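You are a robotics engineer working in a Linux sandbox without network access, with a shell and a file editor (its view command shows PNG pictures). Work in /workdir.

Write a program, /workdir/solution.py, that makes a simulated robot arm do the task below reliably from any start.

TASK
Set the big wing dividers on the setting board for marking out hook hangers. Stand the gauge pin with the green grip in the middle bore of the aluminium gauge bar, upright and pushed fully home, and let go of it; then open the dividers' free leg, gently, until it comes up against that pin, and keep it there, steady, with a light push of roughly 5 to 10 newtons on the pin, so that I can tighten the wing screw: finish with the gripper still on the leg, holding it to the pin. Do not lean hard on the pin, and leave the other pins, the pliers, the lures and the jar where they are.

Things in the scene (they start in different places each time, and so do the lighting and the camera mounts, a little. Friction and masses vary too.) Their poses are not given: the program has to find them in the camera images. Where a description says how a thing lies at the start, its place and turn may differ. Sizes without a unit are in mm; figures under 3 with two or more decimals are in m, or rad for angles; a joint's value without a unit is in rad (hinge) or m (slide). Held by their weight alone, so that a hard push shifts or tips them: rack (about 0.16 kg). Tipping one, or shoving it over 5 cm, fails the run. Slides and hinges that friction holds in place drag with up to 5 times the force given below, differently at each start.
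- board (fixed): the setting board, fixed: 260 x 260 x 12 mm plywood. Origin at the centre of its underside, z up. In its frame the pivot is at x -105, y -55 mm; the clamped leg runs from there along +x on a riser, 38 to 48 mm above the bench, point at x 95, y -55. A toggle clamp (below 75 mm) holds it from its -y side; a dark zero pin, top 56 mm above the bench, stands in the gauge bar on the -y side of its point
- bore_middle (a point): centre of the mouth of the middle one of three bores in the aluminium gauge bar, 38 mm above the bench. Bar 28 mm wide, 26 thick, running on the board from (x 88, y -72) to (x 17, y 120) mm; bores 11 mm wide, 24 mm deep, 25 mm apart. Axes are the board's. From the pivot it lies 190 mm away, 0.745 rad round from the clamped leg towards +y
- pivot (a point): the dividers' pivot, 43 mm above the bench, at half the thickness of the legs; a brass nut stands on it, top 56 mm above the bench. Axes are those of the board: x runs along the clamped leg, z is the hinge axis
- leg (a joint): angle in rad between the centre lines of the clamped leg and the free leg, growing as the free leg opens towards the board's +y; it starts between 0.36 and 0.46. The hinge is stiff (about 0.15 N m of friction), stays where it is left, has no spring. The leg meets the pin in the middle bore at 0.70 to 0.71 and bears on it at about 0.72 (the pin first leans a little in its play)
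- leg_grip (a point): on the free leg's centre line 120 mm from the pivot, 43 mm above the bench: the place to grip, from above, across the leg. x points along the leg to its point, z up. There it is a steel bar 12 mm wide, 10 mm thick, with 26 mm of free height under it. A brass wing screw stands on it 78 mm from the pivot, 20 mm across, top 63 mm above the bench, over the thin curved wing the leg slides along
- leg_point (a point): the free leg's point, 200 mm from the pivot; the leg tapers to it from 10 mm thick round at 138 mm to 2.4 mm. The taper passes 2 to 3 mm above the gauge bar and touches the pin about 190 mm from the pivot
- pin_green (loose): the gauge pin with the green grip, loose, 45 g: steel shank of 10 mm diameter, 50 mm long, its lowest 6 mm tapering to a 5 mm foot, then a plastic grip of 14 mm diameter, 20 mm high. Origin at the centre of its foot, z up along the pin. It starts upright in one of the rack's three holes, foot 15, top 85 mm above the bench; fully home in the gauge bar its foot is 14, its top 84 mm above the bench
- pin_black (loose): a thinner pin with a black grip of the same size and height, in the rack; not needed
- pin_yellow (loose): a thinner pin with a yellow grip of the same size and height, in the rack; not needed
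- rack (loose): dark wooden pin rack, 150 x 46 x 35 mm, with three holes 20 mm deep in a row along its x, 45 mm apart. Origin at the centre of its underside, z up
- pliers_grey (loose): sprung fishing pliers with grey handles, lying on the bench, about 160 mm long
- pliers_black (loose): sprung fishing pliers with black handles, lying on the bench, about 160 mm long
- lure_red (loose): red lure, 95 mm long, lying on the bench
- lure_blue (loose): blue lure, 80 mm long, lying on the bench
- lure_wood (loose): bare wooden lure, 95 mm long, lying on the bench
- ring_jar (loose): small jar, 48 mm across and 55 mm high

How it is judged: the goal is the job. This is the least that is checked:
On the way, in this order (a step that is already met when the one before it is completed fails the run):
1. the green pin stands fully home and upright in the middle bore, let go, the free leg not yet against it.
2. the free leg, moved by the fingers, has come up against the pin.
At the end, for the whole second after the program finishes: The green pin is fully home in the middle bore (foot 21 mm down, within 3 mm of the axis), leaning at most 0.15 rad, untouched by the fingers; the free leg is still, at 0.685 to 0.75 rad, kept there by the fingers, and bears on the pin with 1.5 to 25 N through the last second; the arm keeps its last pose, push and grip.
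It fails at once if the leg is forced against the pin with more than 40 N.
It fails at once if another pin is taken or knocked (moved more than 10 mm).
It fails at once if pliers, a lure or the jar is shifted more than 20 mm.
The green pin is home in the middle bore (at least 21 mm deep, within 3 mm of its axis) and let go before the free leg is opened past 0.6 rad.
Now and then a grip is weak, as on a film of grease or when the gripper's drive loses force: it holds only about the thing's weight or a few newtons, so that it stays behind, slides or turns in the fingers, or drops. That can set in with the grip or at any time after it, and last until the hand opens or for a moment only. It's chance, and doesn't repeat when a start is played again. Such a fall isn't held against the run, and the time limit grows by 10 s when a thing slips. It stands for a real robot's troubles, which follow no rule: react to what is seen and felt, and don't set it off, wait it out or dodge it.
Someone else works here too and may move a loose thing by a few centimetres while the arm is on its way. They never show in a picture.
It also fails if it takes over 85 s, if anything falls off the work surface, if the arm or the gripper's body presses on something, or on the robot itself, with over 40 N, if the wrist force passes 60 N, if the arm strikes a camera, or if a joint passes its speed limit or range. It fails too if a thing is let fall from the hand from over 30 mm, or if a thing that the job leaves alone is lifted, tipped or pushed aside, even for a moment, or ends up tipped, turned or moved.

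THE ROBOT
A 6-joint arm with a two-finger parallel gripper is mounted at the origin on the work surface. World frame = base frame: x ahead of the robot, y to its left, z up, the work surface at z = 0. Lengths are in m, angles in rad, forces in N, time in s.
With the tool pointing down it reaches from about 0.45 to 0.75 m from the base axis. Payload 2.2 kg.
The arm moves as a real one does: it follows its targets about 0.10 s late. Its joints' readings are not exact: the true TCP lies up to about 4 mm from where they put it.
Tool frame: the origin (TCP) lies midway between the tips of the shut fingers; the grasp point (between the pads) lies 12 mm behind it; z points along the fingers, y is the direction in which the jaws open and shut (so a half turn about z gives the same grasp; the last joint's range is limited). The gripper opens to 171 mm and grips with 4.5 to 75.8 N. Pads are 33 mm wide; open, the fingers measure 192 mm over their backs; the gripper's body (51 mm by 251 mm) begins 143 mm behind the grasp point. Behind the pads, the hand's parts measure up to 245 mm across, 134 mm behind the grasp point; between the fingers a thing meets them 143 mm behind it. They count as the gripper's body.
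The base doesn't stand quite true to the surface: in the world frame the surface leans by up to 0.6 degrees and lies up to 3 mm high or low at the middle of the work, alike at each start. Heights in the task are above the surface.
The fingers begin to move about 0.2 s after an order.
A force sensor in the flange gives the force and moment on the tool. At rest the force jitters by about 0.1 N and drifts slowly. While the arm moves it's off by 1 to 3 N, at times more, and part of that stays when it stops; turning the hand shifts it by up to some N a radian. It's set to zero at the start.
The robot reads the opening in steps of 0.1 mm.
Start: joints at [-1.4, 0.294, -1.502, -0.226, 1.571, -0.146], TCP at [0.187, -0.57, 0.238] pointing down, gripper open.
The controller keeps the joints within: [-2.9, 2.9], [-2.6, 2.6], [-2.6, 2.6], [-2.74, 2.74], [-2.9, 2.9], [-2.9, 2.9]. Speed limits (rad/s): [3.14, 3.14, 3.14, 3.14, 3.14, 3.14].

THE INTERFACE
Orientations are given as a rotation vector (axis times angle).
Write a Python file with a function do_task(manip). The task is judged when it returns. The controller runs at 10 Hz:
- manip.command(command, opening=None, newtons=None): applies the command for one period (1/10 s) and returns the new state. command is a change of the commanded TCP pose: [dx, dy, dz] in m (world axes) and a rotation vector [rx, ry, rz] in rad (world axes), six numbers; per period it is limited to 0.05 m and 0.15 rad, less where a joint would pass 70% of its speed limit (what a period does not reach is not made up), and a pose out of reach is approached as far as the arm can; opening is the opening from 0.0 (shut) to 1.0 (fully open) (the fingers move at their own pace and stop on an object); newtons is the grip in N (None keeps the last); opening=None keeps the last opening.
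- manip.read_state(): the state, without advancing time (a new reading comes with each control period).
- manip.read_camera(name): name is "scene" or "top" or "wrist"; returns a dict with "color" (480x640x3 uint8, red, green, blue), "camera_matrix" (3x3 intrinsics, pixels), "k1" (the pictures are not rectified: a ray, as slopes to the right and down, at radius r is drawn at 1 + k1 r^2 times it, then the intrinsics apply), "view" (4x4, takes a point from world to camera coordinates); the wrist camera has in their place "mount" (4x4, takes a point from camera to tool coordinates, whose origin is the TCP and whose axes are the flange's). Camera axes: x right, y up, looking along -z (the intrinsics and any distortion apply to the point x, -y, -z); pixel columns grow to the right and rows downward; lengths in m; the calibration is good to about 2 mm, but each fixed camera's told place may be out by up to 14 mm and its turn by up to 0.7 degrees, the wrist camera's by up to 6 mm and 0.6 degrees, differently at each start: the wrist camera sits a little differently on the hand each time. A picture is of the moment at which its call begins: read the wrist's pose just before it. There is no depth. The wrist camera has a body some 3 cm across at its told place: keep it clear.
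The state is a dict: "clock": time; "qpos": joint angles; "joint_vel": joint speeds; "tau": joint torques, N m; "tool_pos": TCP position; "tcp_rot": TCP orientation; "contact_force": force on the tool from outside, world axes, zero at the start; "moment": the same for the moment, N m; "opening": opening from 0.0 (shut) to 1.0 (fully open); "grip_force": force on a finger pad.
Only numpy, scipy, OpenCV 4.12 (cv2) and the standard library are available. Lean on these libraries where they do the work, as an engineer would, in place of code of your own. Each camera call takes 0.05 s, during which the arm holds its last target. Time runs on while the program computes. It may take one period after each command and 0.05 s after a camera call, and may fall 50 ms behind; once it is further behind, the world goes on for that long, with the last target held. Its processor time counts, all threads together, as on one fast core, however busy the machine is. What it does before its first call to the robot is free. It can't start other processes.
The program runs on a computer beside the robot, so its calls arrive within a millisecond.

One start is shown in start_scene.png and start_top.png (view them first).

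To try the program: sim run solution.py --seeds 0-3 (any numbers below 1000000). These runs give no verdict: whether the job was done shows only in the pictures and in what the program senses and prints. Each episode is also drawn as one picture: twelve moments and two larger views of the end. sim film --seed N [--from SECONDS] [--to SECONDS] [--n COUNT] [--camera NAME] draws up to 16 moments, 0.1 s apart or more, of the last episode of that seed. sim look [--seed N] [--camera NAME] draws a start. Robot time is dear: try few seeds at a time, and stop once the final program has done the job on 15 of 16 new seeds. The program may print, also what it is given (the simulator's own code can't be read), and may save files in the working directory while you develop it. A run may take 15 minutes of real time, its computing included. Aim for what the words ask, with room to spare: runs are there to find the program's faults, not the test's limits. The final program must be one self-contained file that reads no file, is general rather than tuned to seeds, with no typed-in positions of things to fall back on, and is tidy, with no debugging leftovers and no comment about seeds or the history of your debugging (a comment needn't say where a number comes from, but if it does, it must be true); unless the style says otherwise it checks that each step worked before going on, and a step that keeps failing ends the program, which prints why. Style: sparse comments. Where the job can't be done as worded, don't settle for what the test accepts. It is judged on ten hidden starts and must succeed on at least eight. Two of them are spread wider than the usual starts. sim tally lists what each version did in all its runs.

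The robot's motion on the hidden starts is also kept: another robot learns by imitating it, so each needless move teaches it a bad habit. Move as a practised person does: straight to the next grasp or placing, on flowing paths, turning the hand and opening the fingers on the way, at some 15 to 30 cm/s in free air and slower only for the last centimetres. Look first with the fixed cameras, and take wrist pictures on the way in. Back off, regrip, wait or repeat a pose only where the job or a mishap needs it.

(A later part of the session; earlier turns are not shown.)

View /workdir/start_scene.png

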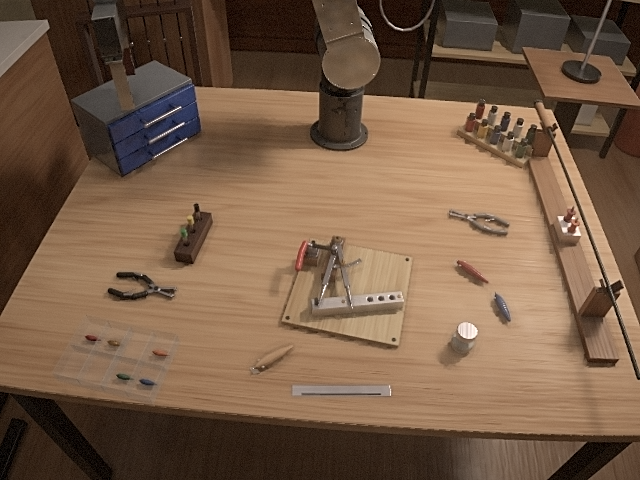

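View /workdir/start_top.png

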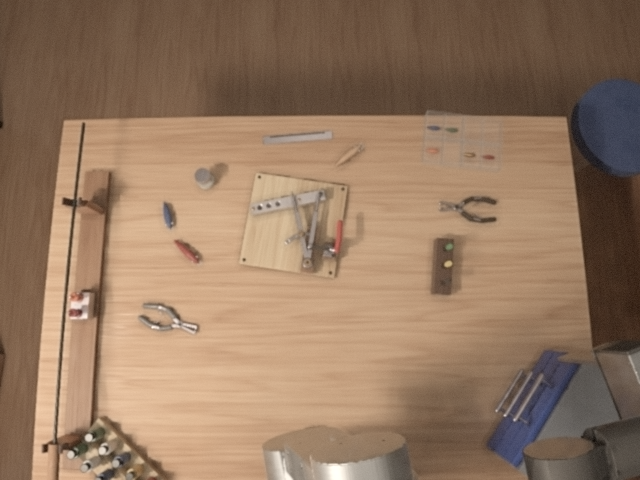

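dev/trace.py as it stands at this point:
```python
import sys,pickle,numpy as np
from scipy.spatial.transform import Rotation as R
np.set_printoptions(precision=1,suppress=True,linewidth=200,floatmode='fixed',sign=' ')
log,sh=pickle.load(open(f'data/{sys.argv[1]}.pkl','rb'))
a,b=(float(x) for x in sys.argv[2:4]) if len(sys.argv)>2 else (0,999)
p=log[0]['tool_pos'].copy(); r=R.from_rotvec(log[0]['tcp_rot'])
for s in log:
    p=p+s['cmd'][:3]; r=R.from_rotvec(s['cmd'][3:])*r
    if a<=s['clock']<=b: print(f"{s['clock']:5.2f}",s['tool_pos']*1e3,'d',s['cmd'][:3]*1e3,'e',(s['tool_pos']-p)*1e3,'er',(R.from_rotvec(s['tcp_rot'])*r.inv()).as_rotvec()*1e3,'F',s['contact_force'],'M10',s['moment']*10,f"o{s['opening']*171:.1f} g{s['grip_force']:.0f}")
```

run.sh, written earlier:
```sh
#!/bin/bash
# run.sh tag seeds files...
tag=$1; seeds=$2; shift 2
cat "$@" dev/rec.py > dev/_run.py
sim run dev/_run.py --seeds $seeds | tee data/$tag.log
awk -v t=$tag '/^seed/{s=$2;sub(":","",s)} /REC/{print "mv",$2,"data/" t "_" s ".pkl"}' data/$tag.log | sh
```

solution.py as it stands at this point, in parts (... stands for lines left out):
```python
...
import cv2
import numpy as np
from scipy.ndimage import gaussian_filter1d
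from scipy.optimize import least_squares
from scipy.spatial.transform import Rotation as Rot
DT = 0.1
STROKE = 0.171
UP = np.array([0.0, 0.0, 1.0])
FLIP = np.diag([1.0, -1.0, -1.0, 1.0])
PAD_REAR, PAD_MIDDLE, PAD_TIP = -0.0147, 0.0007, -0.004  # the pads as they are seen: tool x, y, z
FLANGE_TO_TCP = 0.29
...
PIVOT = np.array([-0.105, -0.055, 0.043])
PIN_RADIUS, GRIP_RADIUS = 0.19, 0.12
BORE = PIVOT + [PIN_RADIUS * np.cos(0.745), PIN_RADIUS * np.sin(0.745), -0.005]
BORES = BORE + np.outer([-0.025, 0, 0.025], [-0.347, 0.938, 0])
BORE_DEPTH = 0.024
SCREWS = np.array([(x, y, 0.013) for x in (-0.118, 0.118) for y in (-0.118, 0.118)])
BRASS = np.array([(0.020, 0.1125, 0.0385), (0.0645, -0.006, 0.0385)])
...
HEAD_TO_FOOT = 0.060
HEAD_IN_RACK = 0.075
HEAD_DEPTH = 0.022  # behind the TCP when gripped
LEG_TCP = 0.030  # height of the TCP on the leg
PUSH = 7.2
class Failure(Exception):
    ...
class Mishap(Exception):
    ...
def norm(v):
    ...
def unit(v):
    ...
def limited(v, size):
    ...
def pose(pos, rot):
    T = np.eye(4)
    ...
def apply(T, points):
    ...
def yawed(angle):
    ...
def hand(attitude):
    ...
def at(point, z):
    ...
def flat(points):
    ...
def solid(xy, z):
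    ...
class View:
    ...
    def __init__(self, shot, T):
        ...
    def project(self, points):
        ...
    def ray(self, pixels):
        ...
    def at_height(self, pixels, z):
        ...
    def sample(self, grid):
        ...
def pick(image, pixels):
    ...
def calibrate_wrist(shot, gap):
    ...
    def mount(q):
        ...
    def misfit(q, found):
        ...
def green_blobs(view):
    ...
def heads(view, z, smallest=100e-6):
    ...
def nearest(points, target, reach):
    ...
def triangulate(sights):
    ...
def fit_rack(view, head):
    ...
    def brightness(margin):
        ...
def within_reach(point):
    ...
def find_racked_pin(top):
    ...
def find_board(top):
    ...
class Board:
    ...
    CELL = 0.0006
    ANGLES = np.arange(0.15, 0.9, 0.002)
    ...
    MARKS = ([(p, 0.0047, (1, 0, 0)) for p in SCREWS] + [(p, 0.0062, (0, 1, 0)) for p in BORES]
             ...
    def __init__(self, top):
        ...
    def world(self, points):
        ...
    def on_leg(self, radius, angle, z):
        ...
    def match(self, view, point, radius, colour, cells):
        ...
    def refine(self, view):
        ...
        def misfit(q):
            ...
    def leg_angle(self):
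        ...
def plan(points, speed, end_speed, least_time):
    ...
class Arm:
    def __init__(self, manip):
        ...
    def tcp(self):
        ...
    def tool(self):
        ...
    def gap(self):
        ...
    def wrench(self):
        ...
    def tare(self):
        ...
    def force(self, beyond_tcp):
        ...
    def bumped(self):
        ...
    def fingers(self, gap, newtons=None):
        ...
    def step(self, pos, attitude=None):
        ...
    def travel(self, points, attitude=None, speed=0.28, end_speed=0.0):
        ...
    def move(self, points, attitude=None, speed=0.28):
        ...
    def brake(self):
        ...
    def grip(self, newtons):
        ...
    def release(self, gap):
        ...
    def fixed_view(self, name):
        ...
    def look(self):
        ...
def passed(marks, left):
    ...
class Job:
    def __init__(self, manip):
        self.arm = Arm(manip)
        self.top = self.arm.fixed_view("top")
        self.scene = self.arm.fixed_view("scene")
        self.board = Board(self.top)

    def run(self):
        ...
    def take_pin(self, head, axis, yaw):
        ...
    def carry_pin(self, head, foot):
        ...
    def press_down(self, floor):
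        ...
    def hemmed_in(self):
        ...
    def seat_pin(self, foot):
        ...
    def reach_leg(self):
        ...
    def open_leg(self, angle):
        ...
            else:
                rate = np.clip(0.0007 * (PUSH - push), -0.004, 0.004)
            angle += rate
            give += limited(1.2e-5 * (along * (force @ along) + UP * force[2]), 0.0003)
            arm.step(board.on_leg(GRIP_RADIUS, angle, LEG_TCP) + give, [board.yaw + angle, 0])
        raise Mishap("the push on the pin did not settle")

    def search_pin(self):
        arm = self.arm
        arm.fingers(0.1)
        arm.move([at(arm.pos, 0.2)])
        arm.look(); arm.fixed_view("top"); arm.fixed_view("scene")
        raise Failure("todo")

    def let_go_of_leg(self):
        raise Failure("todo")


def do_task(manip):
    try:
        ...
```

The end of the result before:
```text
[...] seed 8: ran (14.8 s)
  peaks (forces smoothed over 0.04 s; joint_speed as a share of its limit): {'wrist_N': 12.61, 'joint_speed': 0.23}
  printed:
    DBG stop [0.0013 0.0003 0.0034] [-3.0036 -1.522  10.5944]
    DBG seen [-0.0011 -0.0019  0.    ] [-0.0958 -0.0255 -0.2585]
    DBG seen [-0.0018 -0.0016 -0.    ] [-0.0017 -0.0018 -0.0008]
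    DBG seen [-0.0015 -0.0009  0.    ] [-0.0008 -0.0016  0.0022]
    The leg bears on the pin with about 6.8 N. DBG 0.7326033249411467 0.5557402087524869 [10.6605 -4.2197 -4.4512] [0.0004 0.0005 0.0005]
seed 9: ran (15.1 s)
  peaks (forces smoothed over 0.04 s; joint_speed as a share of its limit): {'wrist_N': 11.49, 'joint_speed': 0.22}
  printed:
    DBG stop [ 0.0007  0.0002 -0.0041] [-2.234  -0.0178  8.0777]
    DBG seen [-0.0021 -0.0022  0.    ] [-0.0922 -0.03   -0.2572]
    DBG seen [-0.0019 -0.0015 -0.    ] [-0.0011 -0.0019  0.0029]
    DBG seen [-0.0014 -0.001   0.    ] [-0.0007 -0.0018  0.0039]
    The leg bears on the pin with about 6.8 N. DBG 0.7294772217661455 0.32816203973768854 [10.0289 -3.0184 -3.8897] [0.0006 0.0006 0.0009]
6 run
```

```bash
cd /workdir; python3 dev/trace.py a_9 6.3 9.2 | cut -c1-175; cat > dev/ends.py <<'E'
import sys,pickle; sys.path.insert(0,'.')
from solution import *
np.set_printoptions(precision=2,suppress=True,linewidth=200)
R=[]
for n in sys.argv[1:]:
    log,sh=pickle.load(open(f'data/{n}.pkl','rb'))
    R.append(np.vstack([cv2.resize(s['color'][150:330,190:350,::-1],None,fx=2,fy=2,interpolation=cv2.INTER_CUBIC) for s in sh[-3:]]))
    i=next(i for i,s in enumerate(log) if s['op']==0)
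    ps=lambda s:np.angle(flat(Rot.from_rotvec(s['tcp_rot']).apply([1,0,0])))
    print(n,'dyaw',round(ps(log[i])-ps(log[0]),2),np.mean([np.r_[s['contact_force'],s['moment']] for s in log[i:i+3]],0),'grip',sorted({round(s['grip_force']) for s in log}))
cv2.imwrite('/tmp/a.png',np.hstack(R))
E
python3 dev/ends.py a_{4..9};  python3 dev/trace.py a_4 10.6 99 | cut -c1-175
```

View /tmp/a.png

```text
 6.35 [ 612.2   61.2  127.5] d [  0.0   0.3 -15.1] e [ 3.7 -6.7 23.1] er [  5.9 -22.4   0.0] F [-3.7  6.3  1.4] M10 [ 0.8 -1.1 -0.8] o13.3 g20
 6.45 [ 610.8   61.6  111.3] d [ -0.1  -0.1 -14.7] e [ 2.4 -6.2 21.6] er [  5.8 -17.5  -0.6] F [-4.3  5.1 -1.3] M10 [-0.3  0.1 -1.0] o13.3 g20
 6.55 [ 609.3   61.7   95.7] d [-0.1 -0.1 -9.9] e [ 1.0 -6.0 16.0] er [  6.0 -13.3  -0.7] F [-3.2  6.9 -2.0] M10 [-0.2 -0.0 -0.9] o13.3 g20
 6.65 [ 608.8   61.6   85.4] d [-0.1 -0.1 -5.4] e [ 0.6 -5.8 11.0] er [  6.1 -11.9  -0.7] F [-4.2  6.3 -1.6] M10 [-0.1 -0.1 -0.9] o13.6 g8
 6.75 [ 609.1   61.7   80.6] d [ 0.0  0.0 -2.5] e [ 0.9 -5.8  8.7] er [  6.0 -13.5  -0.7] F [-4.0  5.2 -2.0] M10 [-0.1 -0.2 -0.8] o13.6 g8
 6.85 [ 610.0   61.6   79.0] d [ 0.0  0.0 -2.5] e [ 1.8 -5.8  9.6] er [  5.9 -16.3  -0.6] F [-4.1  5.1 -0.5] M10 [-0.1 -0.3 -0.8] o13.6 g8
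 6.95 [ 610.2   61.6   76.9] d [ 0.0  0.0 -2.5] e [ 2.0 -5.9 10.0] er [  5.8 -17.2  -0.6] F [-3.9  4.8 -0.3] M10 [-0.2 -0.2 -0.8] o13.6 g8
 7.05 [ 609.7   61.6   73.8] d [ 0.0 -0.0 -2.5] e [ 1.5 -5.8  9.4] er [  5.9 -15.8  -0.4] F [-4.1  5.4 -0.8] M10 [-0.1 -0.1 -0.8] o13.6 g8
 7.15 [ 609.4   61.6   70.9] d [ 0.0  0.0 -2.5] e [ 1.2 -5.8  9.0] er [  5.9 -15.2  -0.4] F [-3.8  4.5 -1.1] M10 [-0.3 -0.1 -0.8] o13.6 g8
 7.25 [ 609.4   61.6   68.3] d [ 0.0 -0.0 -2.5] e [ 1.2 -5.8  8.9] er [  5.9 -15.0  -0.3] F [-4.1  5.1 -1.6] M10 [-0.4 -0.2 -0.9] o13.6 g8
 7.35 [ 609.3   61.7   65.7] d [ 0.0 -0.0 -2.5] e [ 1.1 -5.8  8.8] er [  5.9 -14.8  -0.3] F [-4.0  5.1 -0.3] M10 [-0.3 -0.0 -0.8] o13.6 g8
 7.45 [ 609.3   61.7   63.1] d [-0.0 -0.0 -2.5] e [ 1.1 -5.8  8.7] er [  5.9 -14.7  -0.2] F [-4.1  5.3 -0.1] M10 [-0.4 -0.0 -0.9] o13.6 g8
 7.55 [ 609.3   61.7   60.6] d [ 0.0 -0.0 -2.5] e [ 1.1 -5.7  8.7] er [  5.9 -14.7  -0.1] F [-4.2  5.5 -0.5] M10 [-0.4 -0.1 -0.9] o13.6 g8
 7.65 [ 609.3   61.7   58.1] d [ 0.0 -0.0 -2.5] e [ 1.0 -5.7  8.7] er [  5.9 -14.7  -0.0] F [-4.1  4.8 -0.5] M10 [-0.5 -0.1 -0.8] o13.6 g8
 7.75 [ 609.2   61.8   55.6] d [ 0.0 -0.0 -2.5] e [ 1.0 -5.7  8.7] er [  5.9 -14.6   0.0] F [-4.0  5.3 -0.3] M10 [-0.5 -0.1 -0.8] o13.6 g8
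 7.85 [ 609.3   61.8   53.4] d [ 0.0 -0.0 -1.0] e [ 1.1 -5.7  7.5] er [  5.9 -14.7   0.0] F [-3.7  5.3 -0.3] M10 [-0.3 -0.2 -0.9] o13.6 g8
 7.95 [ 609.5   61.8   52.4] d [ 0.0 -0.0 -1.0] e [ 1.2 -5.6  7.5] er [  6.0 -15.2   0.1] F [-3.8  5.2  0.3] M10 [-0.2 -0.1 -0.9] o13.5 g8
 8.05 [ 609.6   61.8   51.6] d [ 0.0 -0.0 -1.0] e [ 1.3 -5.6  7.7] er [  6.0 -15.5   0.1] F [-3.5  4.9  0.1] M10 [-0.2 -0.3 -0.8] o13.5 g8
 8.15 [ 609.4   61.8   50.5] d [ 0.0  0.0 -1.0] e [ 1.2 -5.6  7.6] er [  6.0 -15.2   0.1] F [-4.1  5.3  0.4] M10 [-0.2 -0.3 -0.9] o13.5 g8
 8.25 [ 609.3   61.8   49.3] d [ 0.0 -0.0 -1.0] e [ 1.1 -5.6  7.4] er [  6.0 -14.9   0.1] F [-4.0  5.0  0.9] M10 [-0.3 -0.2 -0.8] o13.5 g8
 8.35 [ 609.3   61.8   48.3] d [ 0.0 -0.0 -1.0] e [ 1.1 -5.6  7.4] er [  6.0 -14.8   0.1] F [-4.6  5.0  0.4] M10 [-0.4 -0.3 -0.8] o13.4 g8
 8.45 [ 609.3   61.8   47.2] d [ 0.0 -0.0 -1.0] e [ 1.0 -5.6  7.3] er [  6.0 -14.7   0.1] F [-4.1  5.1 -0.1] M10 [-0.3 -0.3 -0.8] o13.4 g8
 8.55 [ 609.4   61.8   46.3] d [ 0.0 -0.0 -1.0] e [ 1.1 -5.6  7.4] er [  6.0 -14.9   0.1] F [-5.1  4.6  2.9] M10 [-0.3  0.9 -0.8] o12.9 g20
 8.65 [ 610.1   61.8   46.2] d [-0.0 -0.0 -1.0] e [ 1.9 -5.6  8.3] er [  5.9 -17.0   0.1] F [-7.0  5.6  6.4] M10 [-0.3  7.1 -0.9] o12.9 g20
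 8.75 [ 610.5   61.8   46.1] d [ 0.0  0.0  1.4] e [ 2.3 -5.7  6.8] er [  5.8 -18.0   0.1] F [-7.3  5.3  8.6] M10 [-0.3  9.1 -0.9] o12.9 g20
 8.85 [ 610.4   61.8   46.1] d [ 0.0  0.0  0.0] e [ 2.1 -5.7  6.8] er [  5.8 -17.7   0.1] F [-6.2  5.4  7.0] M10 [-0.5  6.8 -1.0] o12.9 g20
 8.95 [ 608.6   61.9   44.4] d [ 0.0  0.0  0.0] e [ 0.3 -5.5  5.1] er [  6.2 -12.8   0.1] F [-4.7  5.5 -2.0] M10 [-0.2  0.2 -0.8] o20.7 g0
 9.05 [ 608.4   61.9   44.8] d [ 0.0  0.0  2.7] e [ 0.2 -5.5  2.8] er [  6.3 -12.4  -0.3] F [-3.4  5.0 -1.0] M10 [-0.1 -0.8 -0.8] o28.7 g0
 9.15 [ 607.0   61.9   46.6] d [ 0.0  0.0  6.7] e [-1.2 -5.5 -2.0] er [ 6.4 -8.8 -1.0] F [-4.4  5.5 -1.4] M10 [-0.1  0.2 -0.9] o29.8 g0
a_4 dyaw 1.62 [ 7.68 -0.59  0.3   0.   -0.22  0.08] grip [0, 20, 35]
a_5 dyaw 0.78 [-2.49 -2.33  0.01 -0.12  0.16  0.11] grip [0, 20, 35]
a_6 dyaw 1.04 [-5.97 -0.98 -0.02 -0.    0.19 -0.11] grip [0, 20, 35]
a_7 dyaw 1.36 [-3.84  2.07  0.49  0.08  0.09  0.05] grip [0, 20, 35]
a_8 dyaw 0.89 [ 6.89 -1.11 -0.    0.02  0.   -0.09] grip [0, 20, 35]
a_9 dyaw 0.89 [-0.39  3.76 -0.18 -0.    0.   -0.02] grip [0, 8, 20, 35]
10.60 [ 576.3  125.9   31.2] d [ 0.0  0.0 -2.6] e [ 1.0 -5.7  9.4] er [  0.6 -14.9   0.2] F [ 7.0 -1.6 -0.9] M10 [-0.2 -2.0  0.8] o30.1 g0
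10.70 [ 576.7  126.0   29.2] d [ 0.0  0.0  0.0] e [ 1.4 -5.6  7.3] er [  0.9 -16.3   0.3] F [ 7.2 -1.4 -0.3] M10 [-0.2 -2.0  0.8] o30.1 g0
10.80 [ 577.2  126.1   29.4] d [ 0.0  0.0  0.0] e [ 1.8 -5.5  7.5] er [  1.0 -17.8   0.3] F [ 7.1 -1.8  0.1] M10 [-0.3 -2.0  0.7] o30.1 g0
10.90 [ 577.1  126.1   29.3] d [ 0.0  0.0  0.0] e [ 1.8 -5.5  7.4] er [  1.1 -17.8   0.3] F [ 6.6 -1.2  0.1] M10 [-0.2 -1.9  0.7] o22.2 g0
11.00 [ 577.0  125.8   29.2] d [ 0.0  0.0  0.0] e [ 1.7 -5.8  7.3] er [  1.0 -17.5   0.2] F [ 7.3 -0.5  0.4] M10 [-0.5 -2.0  1.8] o11.9 g35
11.10 [ 577.1  125.8   29.1] d [ 0.0  0.0  0.0] e [ 1.7 -5.8  7.3] er [  0.9 -17.6   0.1] F [ 5.5 -2.2  3.2] M10 [-1.9  2.6  1.3] o11.9 g35
11.20 [ 577.0  125.8   29.1] d [-0.3  1.4  0.0] e [ 2.0 -7.2  7.2] er [  0.9 -17.7 -10.2] F [ 4.8 -2.5  4.8] M10 [-2.1  5.0 -0.6] o11.9 g35
11.30 [ 576.7  127.2   29.1] d [-0.7  2.8  0.1] e [ 2.4 -8.6  7.1] er [  1.8 -17.6 -22.2] F [ 3.8 -2.2  6.3] M10 [-1.2  7.1 -1.4] o11.9 g35
11.40 [ 576.1  129.8   29.1] d [-1.0  3.5  0.1] e [ 2.8 -9.4  7.0] er [  2.1 -17.6 -29.2] F [ 3.3 -1.8  7.7] M10 [-1.8  9.3 -1.4] o11.9 g35
11.50 [ 575.2  133.1   29.1] d [-1.1  3.4  0.1] e [ 3.0 -9.6  6.9] er [  2.3 -17.6 -30.5] F [ 3.1 -2.9 10.1] M10 [-3.4 13.7 -1.3] o11.9 g35
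11.60 [ 574.1  136.5   29.1] d [-1.2  3.4  0.1] e [ 3.2 -9.5  6.9] er [  2.7 -17.6 -30.7] F [ 2.1 -3.0 10.1] M10 [-3.6 12.9 -1.2] o11.9 g35
11.70 [ 572.9  139.9   29.2] d [-1.3  3.3  0.1] e [ 3.3 -9.5  6.8] er [  3.3 -17.5 -30.6] F [ 4.4 -2.6  8.1] M10 [-2.9  7.8 -0.9] o11.9 g35
11.80 [ 571.7  143.3   29.2] d [-1.4  3.3  0.1] e [ 3.4 -9.4  6.8] er [  3.9 -17.5 -30.6] F [ 6.4 -2.4  7.3] M10 [-1.9  3.7 -0.6] o11.9 g35
11.90 [ 570.3  146.7   29.3] d [-1.5  3.3  0.1] e [ 3.5 -9.3  6.7] er [  4.5 -17.4 -30.4] F [ 6.1 -3.0  6.8] M10 [-1.4  0.9 -0.5] o11.9 g35
12.00 [ 568.9  149.8   29.3] d [-1.0  2.2  0.1] e [ 3.2 -8.4  6.7] er [  4.8 -17.3 -22.5] F [ 8.2 -2.8  5.2] M10 [-1.4 -1.9  0.2] o11.9 g35
12.10 [ 567.8  152.0   29.4] d [-0.6  1.3  0.1] e [ 2.8 -7.5  6.7] er [  5.1 -17.1 -14.5] F [ 9.2 -2.2  3.9] M10 [-0.6 -5.5  0.6] o11.9 g35
12.20 [ 567.1  153.4   29.4] d [-0.4  0.8  0.0] e [ 2.4 -6.8  6.7] er [  5.3 -16.9  -8.5] F [11.7 -1.0  1.7] M10 [  0.7 -12.1   1.6] o11.9 g35
12.30 [ 566.6  154.4   29.5] d [-0.2  0.5  0.0] e [ 2.1 -6.3  6.7] er [  5.4 -16.8  -4.8] F [13.0 -1.4  0.1] M10 [  1.3 -17.0   2.3] o11.9 g35
12.40 [ 566.3  154.9   29.5] d [-0.2  0.5  0.0] e [ 2.0 -6.2  6.7] er [  5.4 -16.7  -3.7] F [14.2 -1.3  0.2] M10 [  1.5 -19.1   2.7] o11.9 g35
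12.50 [ 566.1  155.4   29.5] d [-0.2  0.5  0.0] e [ 1.9 -6.2  6.7] er [  5.4 -16.6  -3.5] F [13.3 -1.5  0.5] M10 [  1.0 -17.5   2.6] o11.9 g35
12.60 [ 565.8  155.8   29.5] d [-0.2  0.5  0.0] e [ 1.9 -6.3  6.7] er [  5.3 -16.5  -3.6] F [12.8 -1.2  0.9] M10 [  0.5 -16.1   2.6] o11.9 g35
12.70 [ 565.6  156.2   29.5] d [-0.2  0.4  0.0] e [ 1.8 -6.3  6.7] er [  5.3 -16.4  -3.6] F [12.9 -1.6  1.4] M10 [  0.0 -16.8   2.9] o11.9 g35
12.80 [ 565.3  156.7   29.5] d [-0.2  0.4  0.0] e [ 1.7 -6.3  6.7] er [  5.2 -16.3  -3.5] F [13.3 -2.4  0.9] M10 [ -0.5 -17.4   3.2] o11.9 g35
12.90 [ 565.2  157.0   29.5] d [-0.2  0.4  0.0] e [ 1.7 -6.4  6.7] er [  4.9 -16.3  -4.0] F [13.6 -2.5  0.8] M10 [ -1.4 -18.5   2.5] o11.9 g35
13.00 [ 565.0  157.2   29.5] d [-0.2  0.4  0.0] e [ 1.8 -6.6  6.7] er [  4.6 -16.3  -4.7] F [14.1 -2.7  0.6] M10 [ -2.2 -19.8   1.4] o11.9 g35
13.10 [ 564.9  157.4   29.5] d [-0.2  0.4  0.0] e [ 1.9 -6.9  6.7] er [  4.1 -16.3  -5.9] F [14.6 -2.8 -0.3] M10 [ -2.9 -21.8  -0.3] o11.9 g35
13.20 [ 564.9  157.5   29.5] d [-0.1  0.4 -0.0] e [ 1.9 -7.2  6.7] er [  3.7 -16.4  -6.5] F [15.4 -2.9 -0.5] M10 [ -3.7 -23.5  -1.8] o11.9 g35
13.30 [ 564.8  157.6   29.5] d [-0.1  0.3 -0.0] e [ 2.0 -7.3  6.7] er [  3.2 -16.5  -6.7] F [15.5 -3.1 -0.3] M10 [ -4.5 -24.1  -3.1] o11.9 g35
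13.40 [ 564.8  157.6   29.5] d [-0.0  0.2 -0.0] e [ 1.9 -7.5  6.7] er [  2.8 -16.5  -6.8] F [15.6 -3.4 -0.4] M10 [ -5.1 -24.0  -4.0] o11.9 g35
13.50 [ 564.8  157.7   29.5] d [-0.0  0.2 -0.0] e [ 1.9 -7.6  6.7] er [  2.5 -16.6  -6.8] F [15.5 -3.5 -0.7] M10 [ -5.7 -24.2  -4.6] o11.9 g35
13.60 [ 564.7  157.7   29.5] d [ 0.0  0.1 -0.0] e [ 1.9 -7.7  6.7] er [  2.3 -16.6  -6.8] F [15.6 -3.5 -0.5] M10 [ -6.2 -24.3  -5.0] o11.9 g35
13.70 [ 564.7  157.7   29.5] d [ 0.0  0.1 -0.0] e [ 1.9 -7.8  6.7] er [  2.1 -16.7  -6.8] F [15.7 -3.4 -0.7] M10 [ -6.5 -24.4  -5.3] o11.9 g35
13.80 [ 564.7  157.7   29.5] d [ 0.0  0.1 -0.0] e [ 1.8 -7.9  6.7] er [  1.9 -16.7  -6.8] F [16.0 -3.6 -0.6] M10 [ -6.8 -24.5  -5.5] o11.9 g35
13.90 [ 564.7  157.7   29.5] d [ 0.0  0.1 -0.0] e [ 1.8 -8.0  6.7] er [  1.8 -16.7  -6.8] F [16.1 -3.6 -0.7] M10 [ -7.1 -24.7  -5.7] o11.9 g35
14.00 [ 564.7  157.7   29.5] d [ 0.0  0.1 -0.0] e [ 1.7 -8.0  6.7] er [  1.7 -16.7  -6.8] F [16.1 -3.6 -0.6] M10 [ -7.3 -24.8  -5.8] o11.9 g35
14.10 [ 564.7  157.8   29.5] d [ 0.0  0.1 -0.0] e [ 1.7 -8.1  6.8] er [  1.6 -16.7  -6.8] F [16.1 -3.8 -0.8] M10 [ -7.5 -24.9  -5.8] o11.9 g35
```

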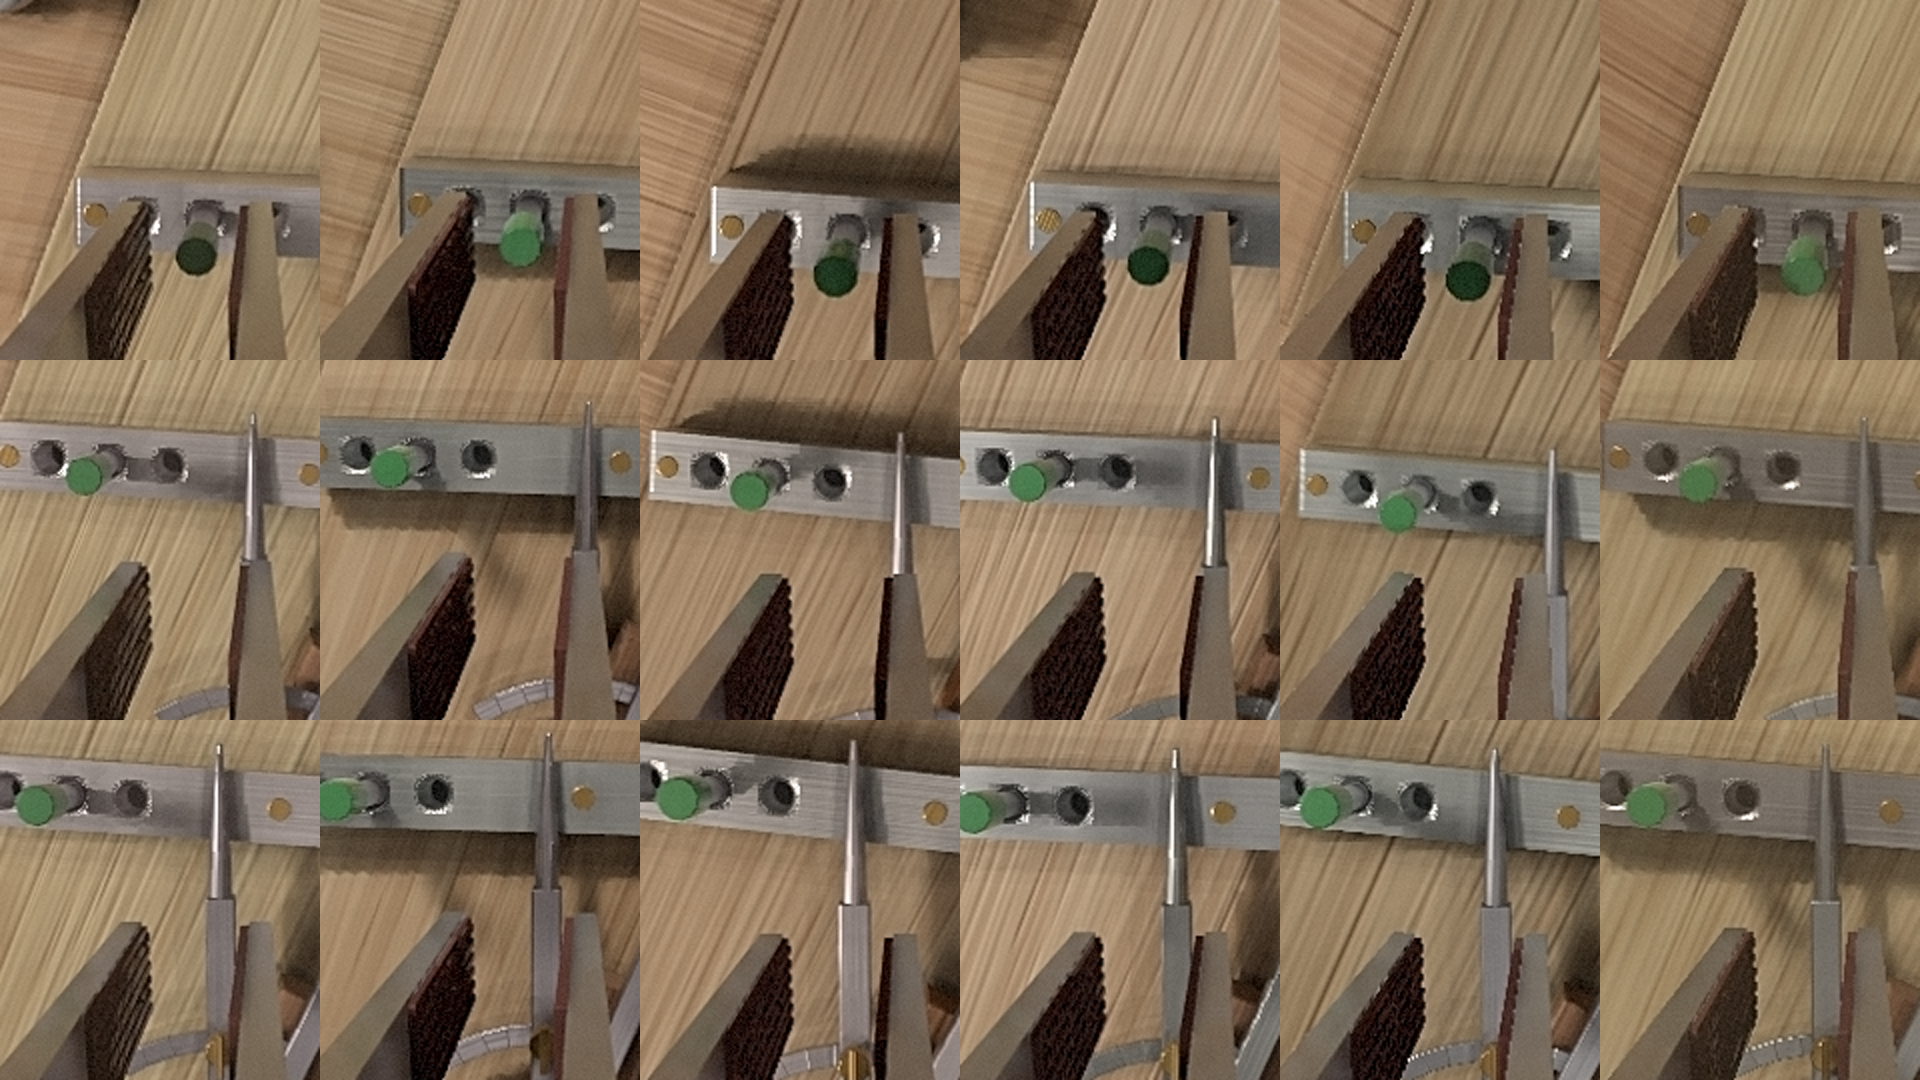

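```bash
cd /workdir; python3 - <<'E'
s=open('solution.py').read()
a=s.index("    def search_pin"); b=s.index("    def let_go_of_leg")
s=s[:a]+'''    def spot_pin(self):
        """Rough place of a lost pin, from whichever camera sees it."""
        arm = self.arm
        lost = arm.pos
        arm.fingers(0.04)
        for aside in (0, -0.3, 0.3):
            arm.move([yawed(aside).apply(at(lost, 0.17))], [np.angle(flat(lost)), 0])
            for camera in ("wrist", "top", "scene"):
                view = arm.look() if camera == "wrist" else arm.fixed_view(camera)
                spot = nearest(filter(within_reach, heads(view, 0.03, 40e-6)), lost, 0.6)
                if spot is not None:
                    return spot
        raise Failure("the green pin is nowhere to be seen within reach")

    def search_pin(self):
        """The lost pin's head and its axis towards the foot, from two close wrist pictures."""
        arm = self.arm
        spot = self.spot_pin()
        yaw = np.angle(flat(spot))
        out = np.clip(abs(flat(spot)) - 0.07, 0.44, 0.7)
        stands = [yawed(yaw).apply([out, side, 0.14]) for side in (-0.015, 0.065)]
        views, sights = [], []
        for stand in sorted(stands, key=lambda p: norm(p - arm.pos)):
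            arm.move([stand], [yaw, 0])
            views.append(arm.look())
            sights.append((views[-1].eye, nearest(heads(views[-1], spot[2], 60e-6), spot, 0.1)))
        if any(seen is None for _, seen in sights):
            raise Mishap("the pin is hidden")
        print("DBG", spot, triangulate(sights))
        arm.step(arm.pos); arm.step(arm.pos); arm.step(arm.pos); arm.look()
        raise Failure("todo")

'''+s[b:]
s=s.replace('''        self.top = self.arm.fixed_view("top")
        self.scene = self.arm.fixed_view("scene")
''','''        self.top = self.arm.fixed_view("top")
''')
open('solution.py','w').write(s)
E
cat > dev/inject.py <<'E'

class _Drop:
    """Opens the fingers briefly, DELAY s after the pin is first gripped."""
    def __init__(s,m): s.m=m; s.t=None; s.read_state=m.read_state; s.read_camera=m.read_camera
    def command(s,c,opening=None,newtons=None):
        st=s.m.read_state()
        if s.t is None and st['grip_force']>5: s.t=st['clock']+DELAY
        if s.t and s.t<=st['clock']+1e-6<s.t+.3 and opening==0: opening=.017/.171
        return s.m.command(c,opening=opening,newtons=newtons)
_d0=do_task
def do_task(m): _d0(_Drop(m))
E
cat > dev/drop.sh <<'E'
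#!/bin/bash
tag=$1; shift
for x in "$@"; do echo "DELAY=${x#*:}" > dev/_p.py; dev/run.sh $tag ${x%:*} solution.py dev/_p.py dev/inject.py | grep -v -e REC -e ' run$'; done
E
chmod +x dev/drop.sh; dev/drop.sh d 4:1.3 5:2.2 6:0.6 7:3.1; python3 - <<'E'
import pickle,cv2,numpy as np
R=[np.hstack([s['color'][...,::-1] for s in pickle.load(open(f'/workdir/data/d_{i}.pkl','rb'))[1][-4:-1]]) for i in(4,5,6,7)]
cv2.imwrite('/tmp/a.png',np.vstack(R))
E
```

View /tmp/a.png

```text
seed 4: ran (10.6 s)
  peaks (forces smoothed over 0.04 s; joint_speed as a share of its limit): {'wrist_N': 3.81, 'joint_speed': 0.24}
  printed:
    Mishap: the pin slipped out of the fingers.
    DBG [0.6217 0.117  0.03  ] [0.6248 0.1178 0.05  ]
    Stopped: todo.
seed 4 drawn, picture: /workdir/pics/film_13_4.png
seed 5: ran (11.15 s)
  peaks (forces smoothed over 0.04 s; joint_speed as a share of its limit): {'wrist_N': 3.92, 'joint_speed': 0.26}
  printed:
    Mishap: the pin slipped out of the fingers.
    DBG [0.5636 0.1474 0.03  ] [0.5611 0.1447 0.0222]
    Stopped: todo.
seed 5 drawn, picture: /workdir/pics/film_14_5.png
seed 6: ran (9.6 s)
  peaks (forces smoothed over 0.04 s; joint_speed as a share of its limit): {'wrist_N': 3.68, 'joint_speed': 0.31}
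  printed:
    Mishap: the pin slipped out of the fingers.
    DBG [ 0.6191 -0.1966  0.03  ] [ 0.6146 -0.1971  0.0081]
    Stopped: todo.
seed 6 drawn, picture: /workdir/pics/film_15_6.png
seed 7: ran (16.65 s)
  peaks (forces smoothed over 0.04 s; joint_speed as a share of its limit): {'wrist_N': 15.62, 'joint_speed': 0.28}
  printed:
    DBG stop [0.0023 0.0007 0.0153] [-3.2496 -1.5118 10.2705]
    DBG seen [-0.0012 -0.0027  0.    ] [-0.0938 -0.0014 -0.261 ]
    DBG seen [-0.0009 -0.0012  0.    ] [ 0.0005 -0.0025  0.0058]
    DBG seen [-0.0009 -0.0004  0.    ] [ 0.0005 -0.0025  0.0062]
    The leg bears on the pin with about 6.9 N. DBG 0.7401529111178059 0.35804093715805496 [ 9.2404 -3.0475 -1.8735] [0.0013 0.0013 0.001 ]
seed 7 drawn, picture: /workdir/pics/film_16_7.png
```

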